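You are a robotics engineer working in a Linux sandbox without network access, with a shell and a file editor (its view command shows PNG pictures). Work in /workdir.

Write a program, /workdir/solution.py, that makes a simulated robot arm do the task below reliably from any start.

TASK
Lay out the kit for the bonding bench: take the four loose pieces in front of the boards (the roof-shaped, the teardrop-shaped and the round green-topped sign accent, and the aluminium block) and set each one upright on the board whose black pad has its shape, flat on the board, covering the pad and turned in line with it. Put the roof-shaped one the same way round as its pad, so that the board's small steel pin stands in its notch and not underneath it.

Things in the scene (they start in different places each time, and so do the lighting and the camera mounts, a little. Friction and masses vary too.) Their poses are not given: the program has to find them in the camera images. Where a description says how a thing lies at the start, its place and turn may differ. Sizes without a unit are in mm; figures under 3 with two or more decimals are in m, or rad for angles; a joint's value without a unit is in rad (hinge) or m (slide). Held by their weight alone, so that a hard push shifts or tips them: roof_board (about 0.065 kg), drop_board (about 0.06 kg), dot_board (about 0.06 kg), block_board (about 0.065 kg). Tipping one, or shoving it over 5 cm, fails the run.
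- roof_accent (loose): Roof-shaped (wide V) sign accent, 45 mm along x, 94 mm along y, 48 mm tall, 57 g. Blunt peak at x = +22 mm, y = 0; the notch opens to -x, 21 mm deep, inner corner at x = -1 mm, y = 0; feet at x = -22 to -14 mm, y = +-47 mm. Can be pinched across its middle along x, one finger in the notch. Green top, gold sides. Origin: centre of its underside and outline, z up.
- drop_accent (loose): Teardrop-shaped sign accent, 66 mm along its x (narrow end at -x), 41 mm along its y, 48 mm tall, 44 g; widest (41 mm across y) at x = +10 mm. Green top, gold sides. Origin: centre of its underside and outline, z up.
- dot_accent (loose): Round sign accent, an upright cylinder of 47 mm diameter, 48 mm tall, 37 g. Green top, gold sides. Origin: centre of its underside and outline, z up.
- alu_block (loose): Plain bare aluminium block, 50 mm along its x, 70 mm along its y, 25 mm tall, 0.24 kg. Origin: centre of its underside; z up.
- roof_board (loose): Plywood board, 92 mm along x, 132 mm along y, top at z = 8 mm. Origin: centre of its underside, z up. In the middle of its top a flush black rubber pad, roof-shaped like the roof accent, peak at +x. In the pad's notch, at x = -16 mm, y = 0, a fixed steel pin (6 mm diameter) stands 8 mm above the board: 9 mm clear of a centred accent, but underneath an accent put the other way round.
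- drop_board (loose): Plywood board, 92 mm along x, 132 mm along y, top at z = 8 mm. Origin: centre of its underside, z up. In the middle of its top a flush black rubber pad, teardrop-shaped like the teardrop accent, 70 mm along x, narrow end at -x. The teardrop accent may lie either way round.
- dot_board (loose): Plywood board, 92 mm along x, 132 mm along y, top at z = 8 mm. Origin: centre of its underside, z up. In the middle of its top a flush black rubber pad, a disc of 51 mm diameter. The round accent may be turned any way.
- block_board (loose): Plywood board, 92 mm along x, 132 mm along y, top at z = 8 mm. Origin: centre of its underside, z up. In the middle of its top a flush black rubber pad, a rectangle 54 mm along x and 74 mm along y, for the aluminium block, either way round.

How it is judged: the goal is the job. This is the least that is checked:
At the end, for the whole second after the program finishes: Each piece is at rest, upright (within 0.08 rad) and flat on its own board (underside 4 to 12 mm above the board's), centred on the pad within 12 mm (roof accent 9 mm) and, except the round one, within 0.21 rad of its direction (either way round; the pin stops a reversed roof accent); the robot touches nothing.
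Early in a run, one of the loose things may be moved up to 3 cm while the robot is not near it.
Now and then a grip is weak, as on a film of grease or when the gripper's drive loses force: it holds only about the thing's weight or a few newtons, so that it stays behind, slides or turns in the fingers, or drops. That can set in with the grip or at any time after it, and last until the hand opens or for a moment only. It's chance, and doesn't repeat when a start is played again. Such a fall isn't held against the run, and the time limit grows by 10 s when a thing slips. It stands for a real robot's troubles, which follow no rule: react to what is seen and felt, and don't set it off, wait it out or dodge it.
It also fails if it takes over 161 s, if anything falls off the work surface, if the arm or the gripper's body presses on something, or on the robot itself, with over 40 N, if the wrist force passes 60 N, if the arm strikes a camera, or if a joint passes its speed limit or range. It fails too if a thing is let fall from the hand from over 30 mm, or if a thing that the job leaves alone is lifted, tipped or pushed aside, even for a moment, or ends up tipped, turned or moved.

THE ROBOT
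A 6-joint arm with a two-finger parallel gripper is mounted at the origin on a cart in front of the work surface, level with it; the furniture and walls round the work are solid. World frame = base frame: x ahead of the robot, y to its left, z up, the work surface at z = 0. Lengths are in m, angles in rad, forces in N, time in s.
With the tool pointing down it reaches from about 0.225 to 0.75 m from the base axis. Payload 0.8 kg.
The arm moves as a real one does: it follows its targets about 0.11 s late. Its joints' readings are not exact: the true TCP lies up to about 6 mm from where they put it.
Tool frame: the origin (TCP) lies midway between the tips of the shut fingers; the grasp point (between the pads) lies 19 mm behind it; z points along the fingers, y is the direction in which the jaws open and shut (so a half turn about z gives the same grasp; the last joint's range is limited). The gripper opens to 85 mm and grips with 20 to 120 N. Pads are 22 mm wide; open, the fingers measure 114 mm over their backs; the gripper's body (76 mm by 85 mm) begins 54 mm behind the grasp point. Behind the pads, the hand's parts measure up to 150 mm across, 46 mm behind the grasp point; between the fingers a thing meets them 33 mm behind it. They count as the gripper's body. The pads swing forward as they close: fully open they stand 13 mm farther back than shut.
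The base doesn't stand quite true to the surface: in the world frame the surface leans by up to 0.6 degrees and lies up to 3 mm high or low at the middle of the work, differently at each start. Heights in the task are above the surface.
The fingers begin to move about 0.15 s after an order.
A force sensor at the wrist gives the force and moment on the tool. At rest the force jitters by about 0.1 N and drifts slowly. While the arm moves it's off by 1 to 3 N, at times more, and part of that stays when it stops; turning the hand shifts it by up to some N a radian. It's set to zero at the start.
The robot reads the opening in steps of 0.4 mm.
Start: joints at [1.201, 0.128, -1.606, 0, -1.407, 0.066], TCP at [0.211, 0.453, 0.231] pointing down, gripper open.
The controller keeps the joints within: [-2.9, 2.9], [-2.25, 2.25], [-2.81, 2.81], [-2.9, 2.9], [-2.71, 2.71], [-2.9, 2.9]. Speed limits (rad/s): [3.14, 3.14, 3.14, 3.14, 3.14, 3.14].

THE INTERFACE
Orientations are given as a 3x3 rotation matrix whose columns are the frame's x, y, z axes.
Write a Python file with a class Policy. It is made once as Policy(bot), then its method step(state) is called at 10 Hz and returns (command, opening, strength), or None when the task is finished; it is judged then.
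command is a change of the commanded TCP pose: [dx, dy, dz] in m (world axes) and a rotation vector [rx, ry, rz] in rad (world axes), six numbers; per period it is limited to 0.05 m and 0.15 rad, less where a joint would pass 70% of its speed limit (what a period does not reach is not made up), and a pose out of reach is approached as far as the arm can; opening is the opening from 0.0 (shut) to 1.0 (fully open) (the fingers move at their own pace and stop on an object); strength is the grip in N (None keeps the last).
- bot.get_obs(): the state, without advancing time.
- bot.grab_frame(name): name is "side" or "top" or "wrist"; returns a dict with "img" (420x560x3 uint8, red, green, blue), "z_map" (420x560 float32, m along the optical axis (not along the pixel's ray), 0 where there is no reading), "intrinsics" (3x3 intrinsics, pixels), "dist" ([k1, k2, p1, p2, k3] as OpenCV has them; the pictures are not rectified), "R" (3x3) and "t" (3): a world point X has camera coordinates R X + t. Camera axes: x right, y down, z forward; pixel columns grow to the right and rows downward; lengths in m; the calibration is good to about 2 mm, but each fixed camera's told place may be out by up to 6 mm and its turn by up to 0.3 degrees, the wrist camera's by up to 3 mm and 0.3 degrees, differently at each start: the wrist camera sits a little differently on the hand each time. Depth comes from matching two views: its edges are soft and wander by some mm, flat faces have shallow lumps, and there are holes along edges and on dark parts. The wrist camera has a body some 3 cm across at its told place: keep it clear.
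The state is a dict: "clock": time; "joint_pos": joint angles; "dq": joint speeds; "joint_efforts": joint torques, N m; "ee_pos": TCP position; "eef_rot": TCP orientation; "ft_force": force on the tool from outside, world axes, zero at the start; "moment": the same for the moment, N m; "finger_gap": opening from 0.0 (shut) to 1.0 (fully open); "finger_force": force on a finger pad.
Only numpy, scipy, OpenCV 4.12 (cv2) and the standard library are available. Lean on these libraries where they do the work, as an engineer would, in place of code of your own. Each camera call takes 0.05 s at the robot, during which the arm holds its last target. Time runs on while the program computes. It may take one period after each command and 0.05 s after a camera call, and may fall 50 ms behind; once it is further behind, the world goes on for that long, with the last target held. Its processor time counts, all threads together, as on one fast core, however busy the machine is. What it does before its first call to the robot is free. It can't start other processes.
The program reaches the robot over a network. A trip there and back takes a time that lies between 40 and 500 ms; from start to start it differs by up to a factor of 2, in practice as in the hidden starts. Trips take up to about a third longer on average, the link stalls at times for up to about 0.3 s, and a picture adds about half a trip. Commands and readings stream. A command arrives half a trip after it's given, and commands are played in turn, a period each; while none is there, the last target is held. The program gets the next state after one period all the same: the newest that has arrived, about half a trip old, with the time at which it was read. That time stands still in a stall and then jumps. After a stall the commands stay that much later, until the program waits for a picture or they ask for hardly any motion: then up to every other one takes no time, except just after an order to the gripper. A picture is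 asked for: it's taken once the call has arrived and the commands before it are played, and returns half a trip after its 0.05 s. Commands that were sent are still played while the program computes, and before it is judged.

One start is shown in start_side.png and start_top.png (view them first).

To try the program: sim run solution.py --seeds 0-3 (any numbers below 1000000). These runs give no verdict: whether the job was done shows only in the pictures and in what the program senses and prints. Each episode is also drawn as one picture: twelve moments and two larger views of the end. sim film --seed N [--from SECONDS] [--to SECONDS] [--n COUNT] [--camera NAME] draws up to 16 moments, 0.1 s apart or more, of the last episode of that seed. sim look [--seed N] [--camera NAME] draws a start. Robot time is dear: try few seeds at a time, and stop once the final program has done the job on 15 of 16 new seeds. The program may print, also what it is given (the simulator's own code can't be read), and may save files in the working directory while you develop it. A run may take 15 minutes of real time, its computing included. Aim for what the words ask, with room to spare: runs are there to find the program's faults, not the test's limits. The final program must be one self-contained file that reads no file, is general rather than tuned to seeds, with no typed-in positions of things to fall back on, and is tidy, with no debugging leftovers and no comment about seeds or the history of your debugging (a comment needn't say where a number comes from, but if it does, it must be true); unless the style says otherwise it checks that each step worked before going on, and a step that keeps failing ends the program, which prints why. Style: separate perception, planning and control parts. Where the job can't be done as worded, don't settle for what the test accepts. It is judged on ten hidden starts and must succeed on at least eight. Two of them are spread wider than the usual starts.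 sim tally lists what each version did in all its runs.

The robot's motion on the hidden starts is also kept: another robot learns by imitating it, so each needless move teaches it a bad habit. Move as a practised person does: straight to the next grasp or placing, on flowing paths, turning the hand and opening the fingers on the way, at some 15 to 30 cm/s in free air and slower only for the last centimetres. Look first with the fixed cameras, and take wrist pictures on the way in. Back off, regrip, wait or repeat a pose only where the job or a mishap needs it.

View /workdir/start_side.png

View /workdir/start_top.png

```bash
cd /workdir; ls -la; sim --help; sim run --help; sim look --help; sim film --help; nproc; python3 -V
```

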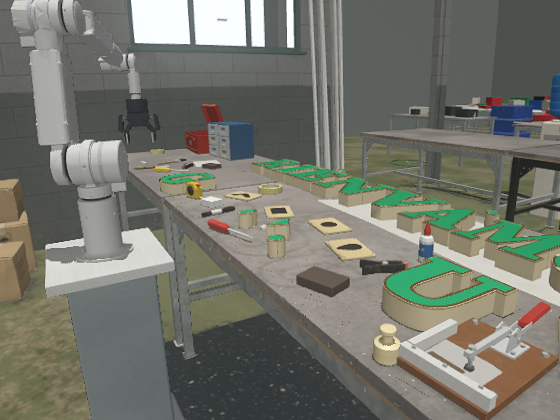

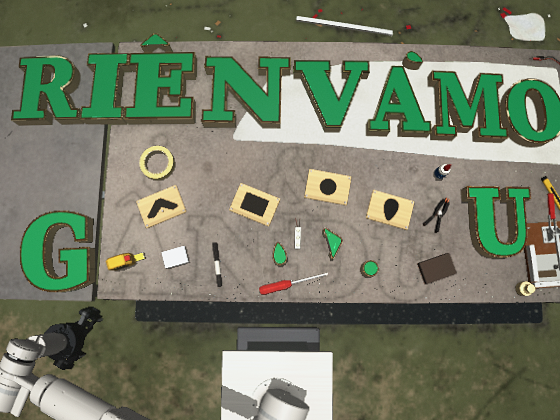

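```text
total 696
drwxr-xr-x  3 agent agent   4096 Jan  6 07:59 .
drwxr-xr-x 23 root  root    4096 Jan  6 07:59 ..
drwxr-xr-x  2 agent agent   4096 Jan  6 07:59 pics
-rw-r--r--  1 agent agent 320060 Jan  1  1970 start_side.png
-rw-r--r--  1 agent agent 373442 Jan  1  1970 start_top.png
usage: sim [-h] {run,look,film,tally} ...

positional arguments:
  {run,look,film,tally}

options:
  -h, --help            show this help message and exit
usage: sim run [-h] [--seeds SEEDS] [--film] program

positional arguments:
  program

options:
  -h, --help     show this help message and exit
  --seeds SEEDS
  --film
usage: sim look [-h] [--seed SEED] [--camera CAMERA]

options:
  -h, --help       show this help message and exit
  --seed SEED
  --camera CAMERA
usage: sim film [-h] [--seed SEED] [--from START] [--to STOP] [--n N]
                [--camera CAMERA]

options:
  -h, --help       show this help message and exit
  --seed SEED
  --from START
  --to STOP
  --n N
  --camera CAMERA
4
Python 3.13.15
```

```bash
cd /workdir; for s in 0 1 2 3 4 5; do sim look --seed $s --camera top; done; sim look --seed 0 --camera wrist; ls pics; sim tally
```

```text
picture: /workdir/pics/look_1.png
picture: /workdir/pics/look_2.png
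picture: /workdir/pics/look_3.png
picture: /workdir/pics/look_4.png
picture: /workdir/pics/look_5.png
picture: /workdir/pics/look_6.png
picture: /workdir/pics/look_7.png
look_1.png
look_2.png
look_3.png
look_4.png
look_5.png
look_6.png
look_7.png
no runs yet
```

```bash
cd /workdir; python3 -c "
import cv2,numpy as np
im=[cv2.imread(f'pics/look_{i}.png') for i in range(1,7)]
print(im[0].shape)
cv2.imwrite('m.png',np.vstack([np.hstack(im[i:i+2]) for i in (0,2,4)]))"
```

View /workdir/m.png

View /workdir/pics/look_7.png

```text
(420, 560, 3)
```

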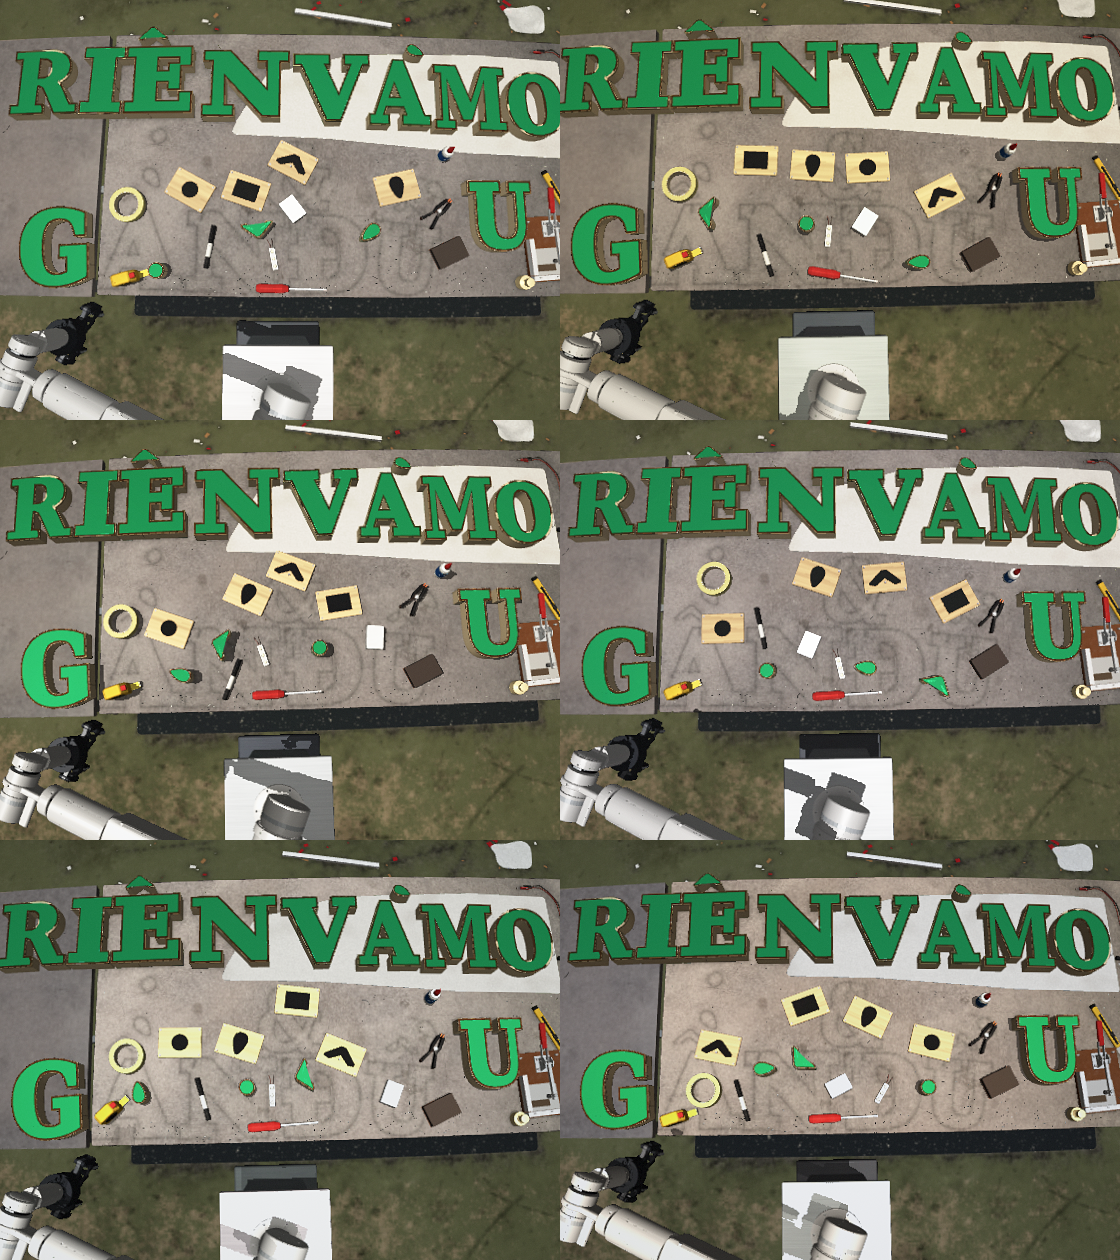

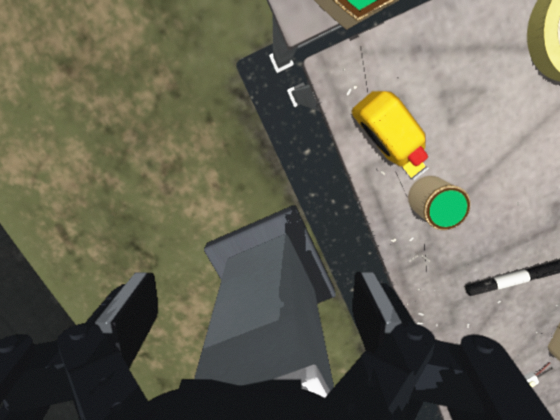

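```bash
cd /workdir; mkdir -p data; cat > grab.py <<'E'
import numpy as np, pickle, time, os
class Policy:
    def __init__(s,bot):
        s.bot=bot
        o=bot.get_obs()
        d={n:bot.grab_frame(n) for n in ('top','side','wrist')}
        d['obs']=o
        k=len(os.listdir('/workdir/data'))
        pickle.dump(d,open(f'/workdir/data/start_{k}_{os.getpid()}.pkl','wb'))
        print(o, bot.get_obs()['clock'])
        for n in ('top','side','wrist'):
            f=d[n]; print(n,f.keys(),f['intrinsics'],f['dist'],f['R'],-f['R'].T@f['t'])
    def step(s,st): return None
E
time sim run grab.py --seeds 0-0; ls data
```

```text
seed 0: ran (2.48 s)
  peaks (forces smoothed over 0.04 s; joint_speed as a share of its limit): {'wrist_N': 0.02, 'joint_speed': 0.0}
  printed:
    {'clock': 0.0, 'joint_pos': array([ 1.20069208e+00,  1.28225319e-01, -1.60728956e+00,  1.45395565e-04,
           -1.40698362e+00,  6.58754758e-02]), 'dq': array([ 5.19384036e-04, -4.45780457e-04, -7.99167505e-04, -2.51223786e-04,
           -3.03375890e-04,  3.09080849e-05]), 'joint_efforts': array([-1.77734591e-02, -1.78420415e+01,  1.26524301e+01, -5.25594076e-01,
           -3.60841623e-02,  2.58254671e-03]), 'ee_pos': array([0.2109257 , 0.45297638, 0.23086496]), 'eef_rot': array([[ 4.22138720e-01,  9.06531129e-01, -4.61391508e-04],
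           [ 9.06530786e-01, -4.22138964e-01, -7.92622106e-04],
           [-9.13307946e-04, -8.36691254e-05, -9.99999579e-01]]), 'ft_force': array([0., 0., 0.]), 'moment': array([-6.60103402e-05, -9.28786576e-04,  5.61832659e-04]), 'finger_force': 0.0, 'finger_gap': 1.0006557377049181} 1.0333
    top dict_keys(['img', 'z_map', 'intrinsics', 'dist', 'R', 't']) [[449.68684618   0.         278.5984349 ]
     [  0.         449.68684618 214.89297134]
     [  0.           0.           1.        ]] [-0.0895555  0.         0.         0.         0.       ] [[ 0.00262004 -0.9999908  -0.00339532]
     [-0.98806464 -0.00206582 -0.15402598]
     [ 0.15401754  0.00375836 -0.98806097]] [ 0.3284893  -0.00548486  1.33824209]
    side dict_keys(['img', 'z_map', 'intrinsics', 'dist', 'R', 't']) [[412.25097539   0.         279.76339455]
     [  0.         412.25097539 207.21614406]
     [  0.           0.           1.        ]] [-0.0637735  0.         0.         0.         0.       ] [[ 0.86661064 -0.49832863 -0.02558455]
     [-0.15880524 -0.22683454 -0.96089905]
     [ 0.47304005  0.83678831 -0.27571442]] [-0.10626086 -1.12615075  0.40236015]
    wrist dict_keys(['img', 'z_map', 'intrinsics', 'dist', 'R', 't']) [[339.24233831   0.         276.35762451]
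     [  0.         339.24233831 206.71112307]
     [  0.           0.           1.        ]] [-0.05796754  0.          0.          0.          0.        ] [[ 9.06212324e-01 -4.22822584e-01 -5.34456434e-04]
     [-4.03128482e-01 -8.64382943e-01  3.00548757e-01]
     [-1.27540777e-01 -2.72145533e-01 -9.53766302e-01]] [0.25241752 0.51830158 0.3734212 ]
1 run
start_0_967.pkl

real	0m7.638s
user	0m0.035s
sys	0m0.019s
```

```bash
cd /workdir; rm data/*; sed -i '/print/d; /for n in (.top.,.side.,.wrist.):$/d' grab.py; sed -i "s/start_{k}_{os.getpid()}/start_{k}/" grab.py; cat grab.py; for s in $(seq 0 15); do sim run grab.py --seeds $s-$s | head -1; done; ls data
```

```text
import numpy as np, pickle, time, os
class Policy:
    def __init__(s,bot):
        s.bot=bot
        o=bot.get_obs()
        d={n:bot.grab_frame(n) for n in ('top','side','wrist')}
        d['obs']=o
        k=len(os.listdir('/workdir/data'))
        pickle.dump(d,open(f'/workdir/data/start_{k}.pkl','wb'))
    def step(s,st): return None
seed 0: ran (2.48 s)
seed 1: ran (2.37 s)
seed 2: ran (2.36 s)
seed 3: ran (2.55 s)
seed 4: ran (2.33 s)
seed 5: ran (3.02 s)
seed 6: ran (2.94 s)
seed 7: ran (2.52 s)
seed 8: ran (2.39 s)
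seed 9: ran (2.48 s)
seed 10: ran (2.59 s)
seed 11: ran (2.2 s)
seed 12: ran (2.84 s)
seed 13: ran (2.54 s)
seed 14: ran (2.43 s)
seed 15: ran (2.95 s)
start_0.pkl
start_1.pkl
start_10.pkl
start_11.pkl
start_12.pkl
start_13.pkl
start_14.pkl
start_15.pkl
start_2.pkl
start_3.pkl
start_4.pkl
start_5.pkl
start_6.pkl
start_7.pkl
start_8.pkl
start_9.pkl
```

```bash
cd /workdir; cat > viz.py <<'E'
import pickle,cv2,numpy as np
def cloud(f):
    h,w=f['z_map'].shape
    uv=np.stack(np.meshgrid(np.arange(w),np.arange(h)),-1).reshape(-1,1,2).astype(np.float32)
    n=cv2.undistortPoints(uv,f['intrinsics'],np.array(f['dist'])).reshape(h,w,2)
    P=np.dstack([n,np.ones((h,w))])*f['z_map'][...,None]
    return (P-f['t'])@f['R']
def hm(f,lo=-.01,hi=.06):
    X=cloud(f); v=np.clip((X[...,2]-lo)/(hi-lo),0,1)
    c=cv2.applyColorMap((v*255).astype(np.uint8),cv2.COLORMAP_TURBO); c[f['z_map']==0]=0
    return c
if __name__=='__main__':
    d=pickle.load(open('data/start_0.pkl','rb')); f=d['top']
    a=f['img'][130:310,90:480,::-1]; b=hm(f)[130:310,90:480]
    cv2.imwrite('m.png',cv2.resize(np.vstack([a,b]),None,fx=3.5,fy=3.5,interpolation=cv2.INTER_NEAREST))
    f=d['wrist']; cv2.imwrite('m2.png',np.hstack([f['img'][...,::-1],hm(f)]))
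    for k in range(16):
        d=pickle.load(open(f'data/start_{k}.pkl','rb')); f=d['wrist'];o=d['obs']
        print(k,(o['eef_rot'].T@(-f['R'].T@f['t']-o['ee_pos'])).round(4),(f['R']@o['eef_rot'])[2].round(3), (-d['top']['R'].T@d['top']['t']).round(3))
    ims=[pickle.load(open(f'data/start_{k}.pkl','rb'))['top']['img'][110:320,60:520,::-1] for k in range(6,16)]
    cv2.imwrite('m3.png',cv2.resize(np.vstack([np.hstack(ims[i:i+2]) for i in range(0,10,2)]),None,fx=1.4,fy=1.4))
E
python3 viz.py
```

View /workdir/m.png

View /workdir/m2.png

View /workdir/m3.png

```text
0 [ 0.0766  0.01   -0.1426] [-0.3   -0.001  0.954] [ 0.328 -0.005  1.338]
1 [ 0.0766  0.01   -0.1426] [-0.3   -0.001  0.954] [ 0.339 -0.008  1.332]
2 [ 0.0766  0.01   -0.1426] [-0.3   -0.001  0.954] [ 0.312 -0.026  1.359]
3 [ 0.0766  0.01   -0.1427] [-0.3   -0.001  0.954] [ 0.316 -0.021  1.35 ]
4 [ 0.0766  0.01   -0.1426] [-0.3   -0.001  0.954] [ 0.338 -0.008  1.332]
5 [ 0.0766  0.01   -0.1426] [-0.3   -0.001  0.954] [ 0.305 -0.022  1.357]
6 [ 0.0766  0.01   -0.1426] [-0.3   -0.001  0.954] [ 0.322 -0.031  1.362]
7 [ 0.0766  0.01   -0.1426] [-0.3   -0.001  0.954] [ 0.323 -0.011  1.328]
8 [ 0.0766  0.01   -0.1427] [-0.3   -0.001  0.954] [ 0.308 -0.003  1.35 ]
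9 [ 0.0766  0.01   -0.1426] [-0.3   -0.001  0.954] [ 0.311 -0.01   1.356]
10 [ 0.0766  0.01   -0.1426] [-0.3   -0.001  0.954] [ 0.327 -0.019  1.364]
11 [ 0.0766  0.01   -0.1426] [-0.3   -0.001  0.954] [ 0.3   -0.007  1.325]
12 [ 0.0766  0.01   -0.1427] [-0.3   -0.001  0.954] [ 0.3   -0.012  1.36 ]
13 [ 0.0766  0.01   -0.1427] [-0.3   -0.001  0.954] [ 0.336 -0.028  1.339]
14 [ 0.0766  0.01   -0.1426] [-0.3   -0.001  0.954] [ 0.298 -0.01   1.328]
15 [ 0.0766  0.01   -0.1426] [-0.3   -0.001  0.954] [ 0.306 -0.036  1.325]
```

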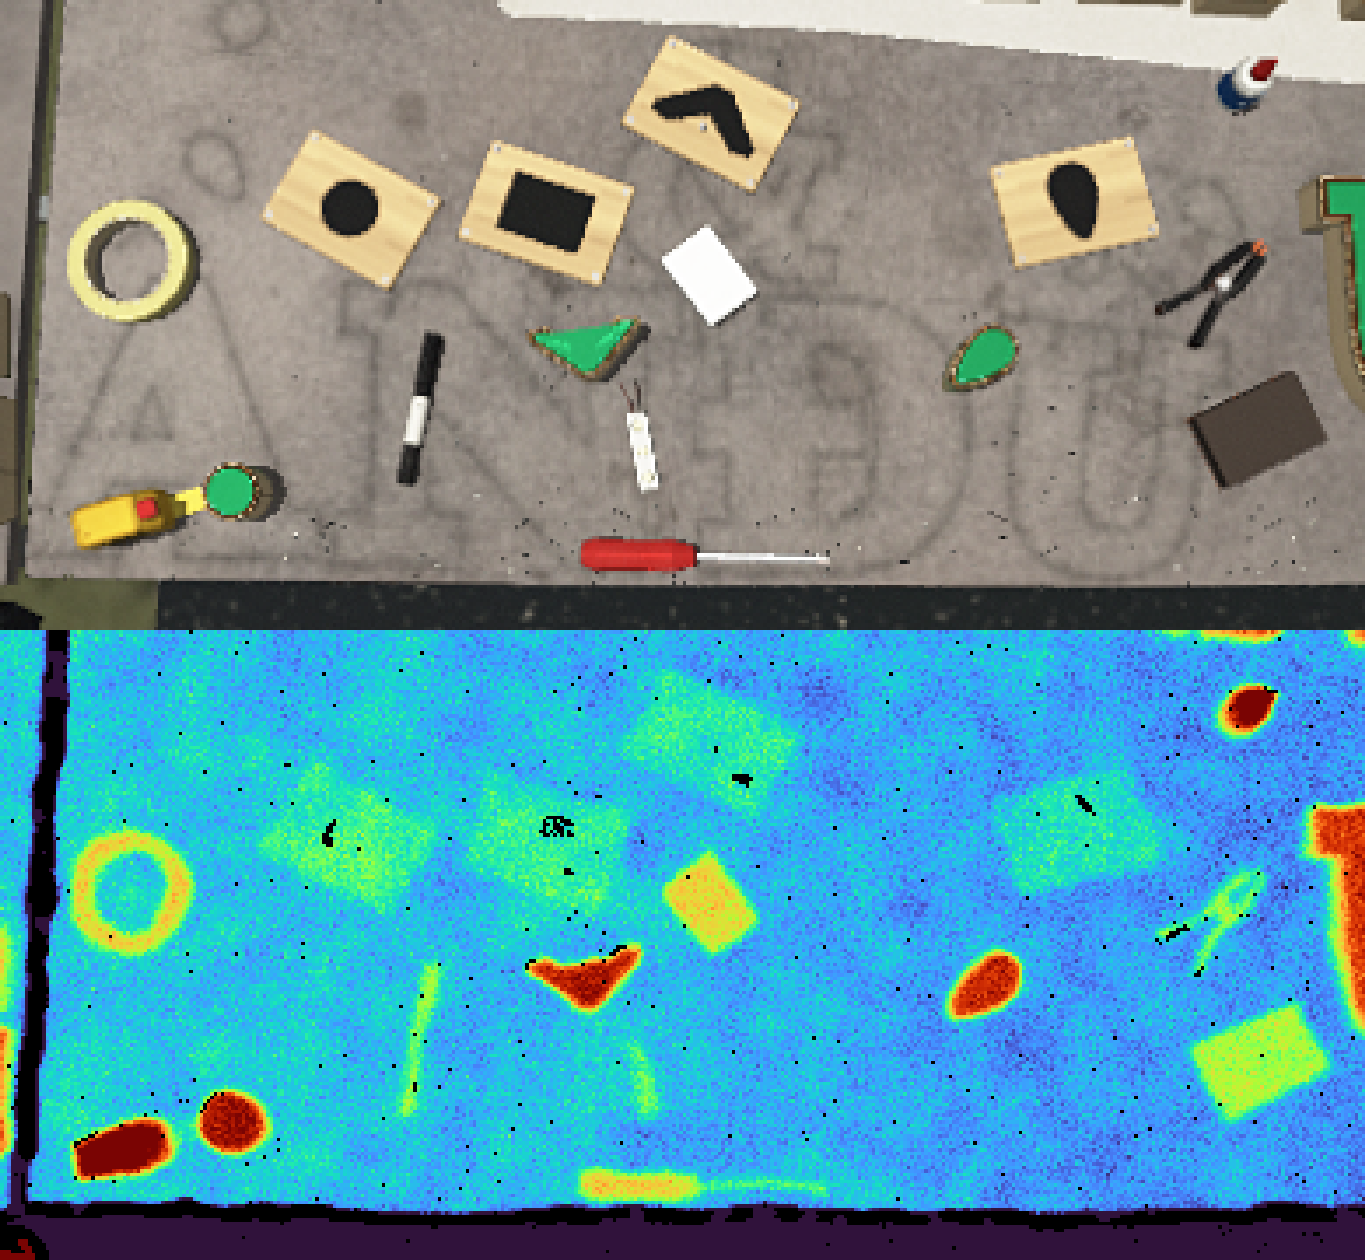

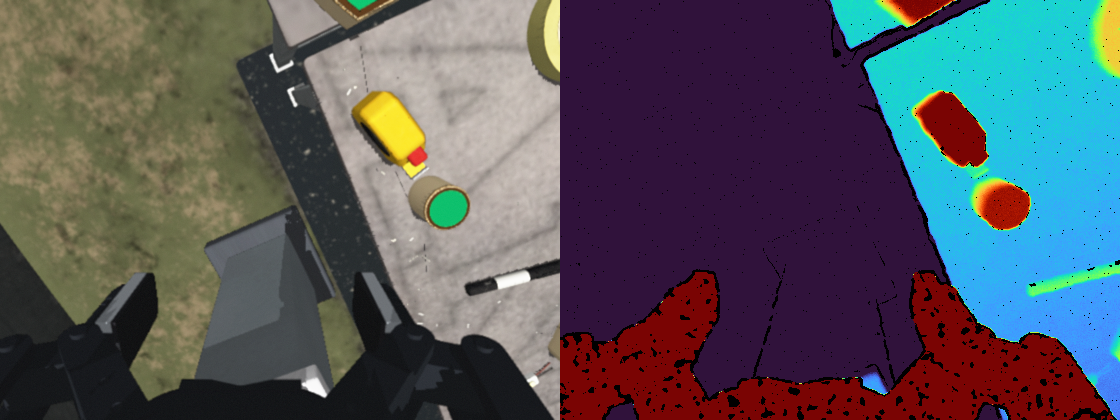

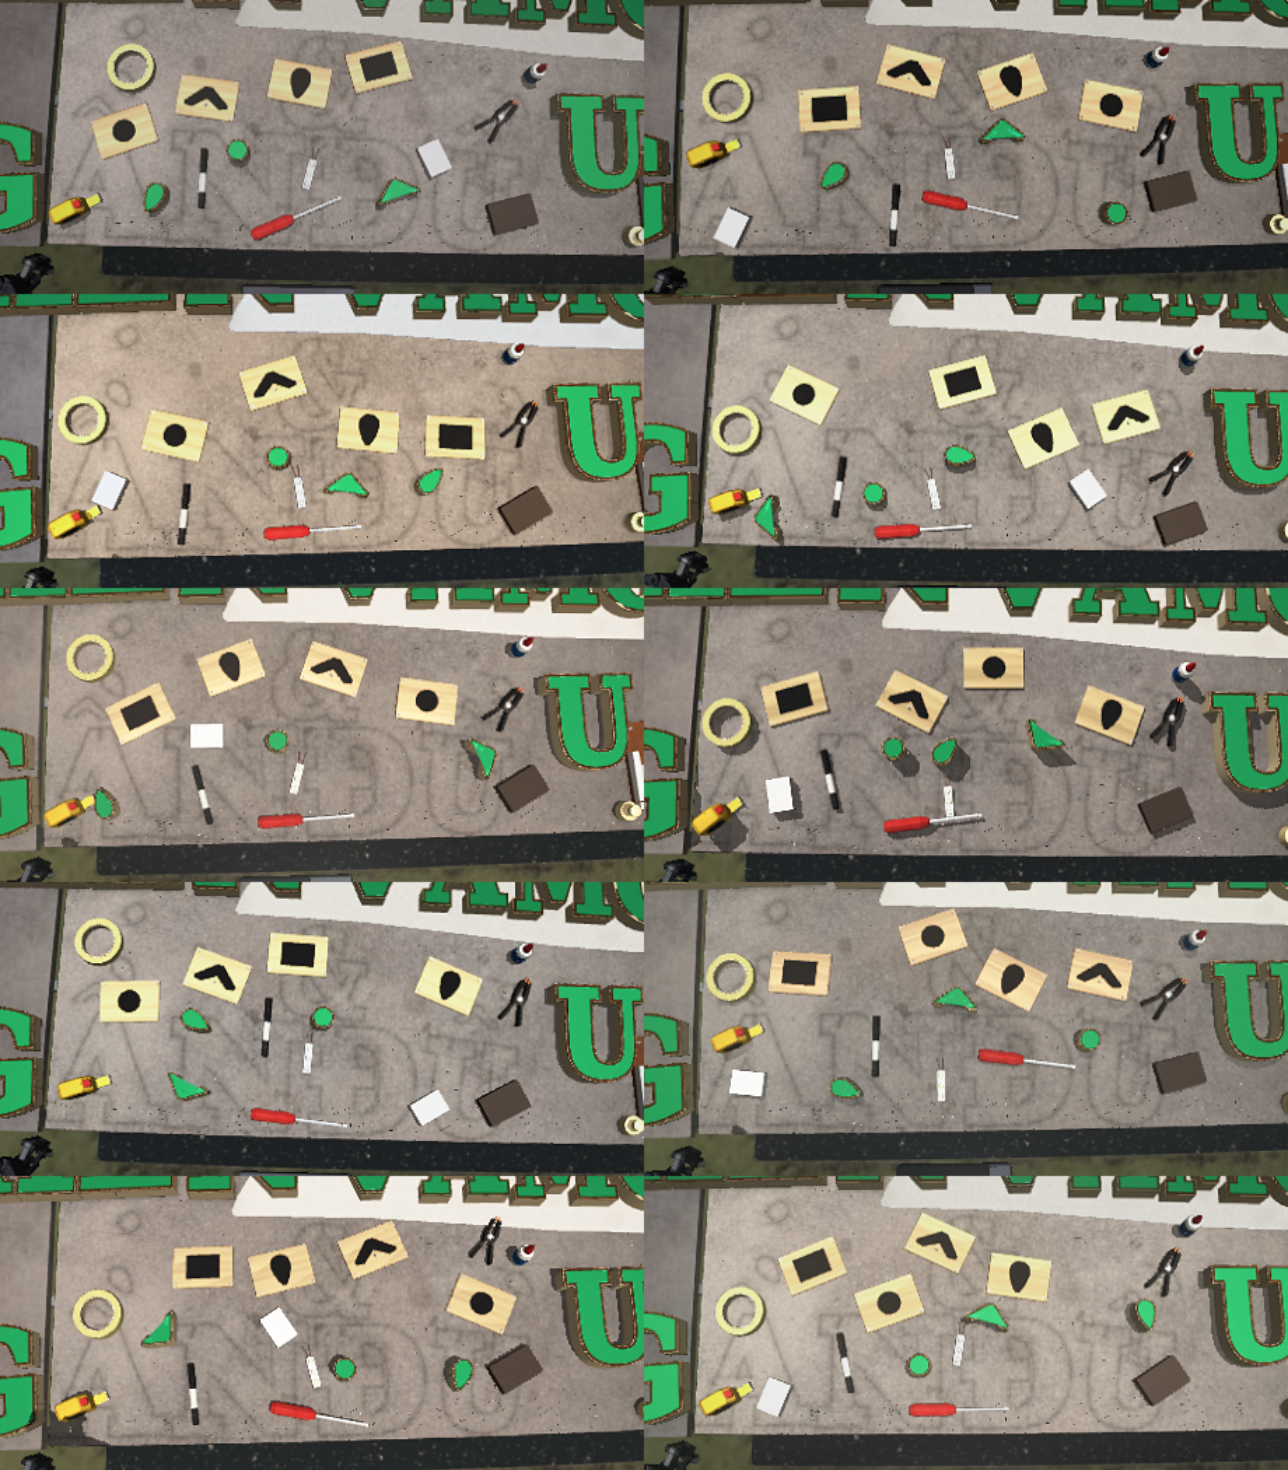

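```bash
cd /workdir; cat > px.py <<'E'
import pickle,numpy as np
from viz import cloud
f=pickle.load(open('data/start_0.pkl','rb'))['top']; X=cloud(f)
for n,(u,v) in dict(roof=(588,350),drop=(985,357),dot=(230,490),block=(708,275),broof=(710,112),bdrop=(1075,200),bdot=(350,208),bblock=(546,212),tape=(110,518),bottle=(1255,70),sand=(1260,430),screw=(640,555),marker=(420,410),table=(800,450)).items():
    u=int(u/3.5+90);v=int(v/3.5+130); print(n,np.median(X[v-1:v+2,u-1:u+2].reshape(-1,3),0).round(3))
E
python3 px.py
```

```text
roof [0.485 0.059 0.056]
drop [ 0.479 -0.268  0.052]
dot [0.368 0.351 0.057]
block [ 0.553 -0.04   0.033]
broof [ 0.698 -0.041  0.013]
bdrop [ 0.621 -0.358  0.013]
bdot [0.613 0.267 0.019]
bblock [0.611 0.098 0.014]
tape [0.344 0.446 0.07 ]
bottle [ 0.717 -0.497  0.081]
sand [ 0.423 -0.507  0.024]
screw [0.319 0.018 0.034]
marker [0.438 0.202 0.017]
table [ 0.407 -0.117  0.007]
```

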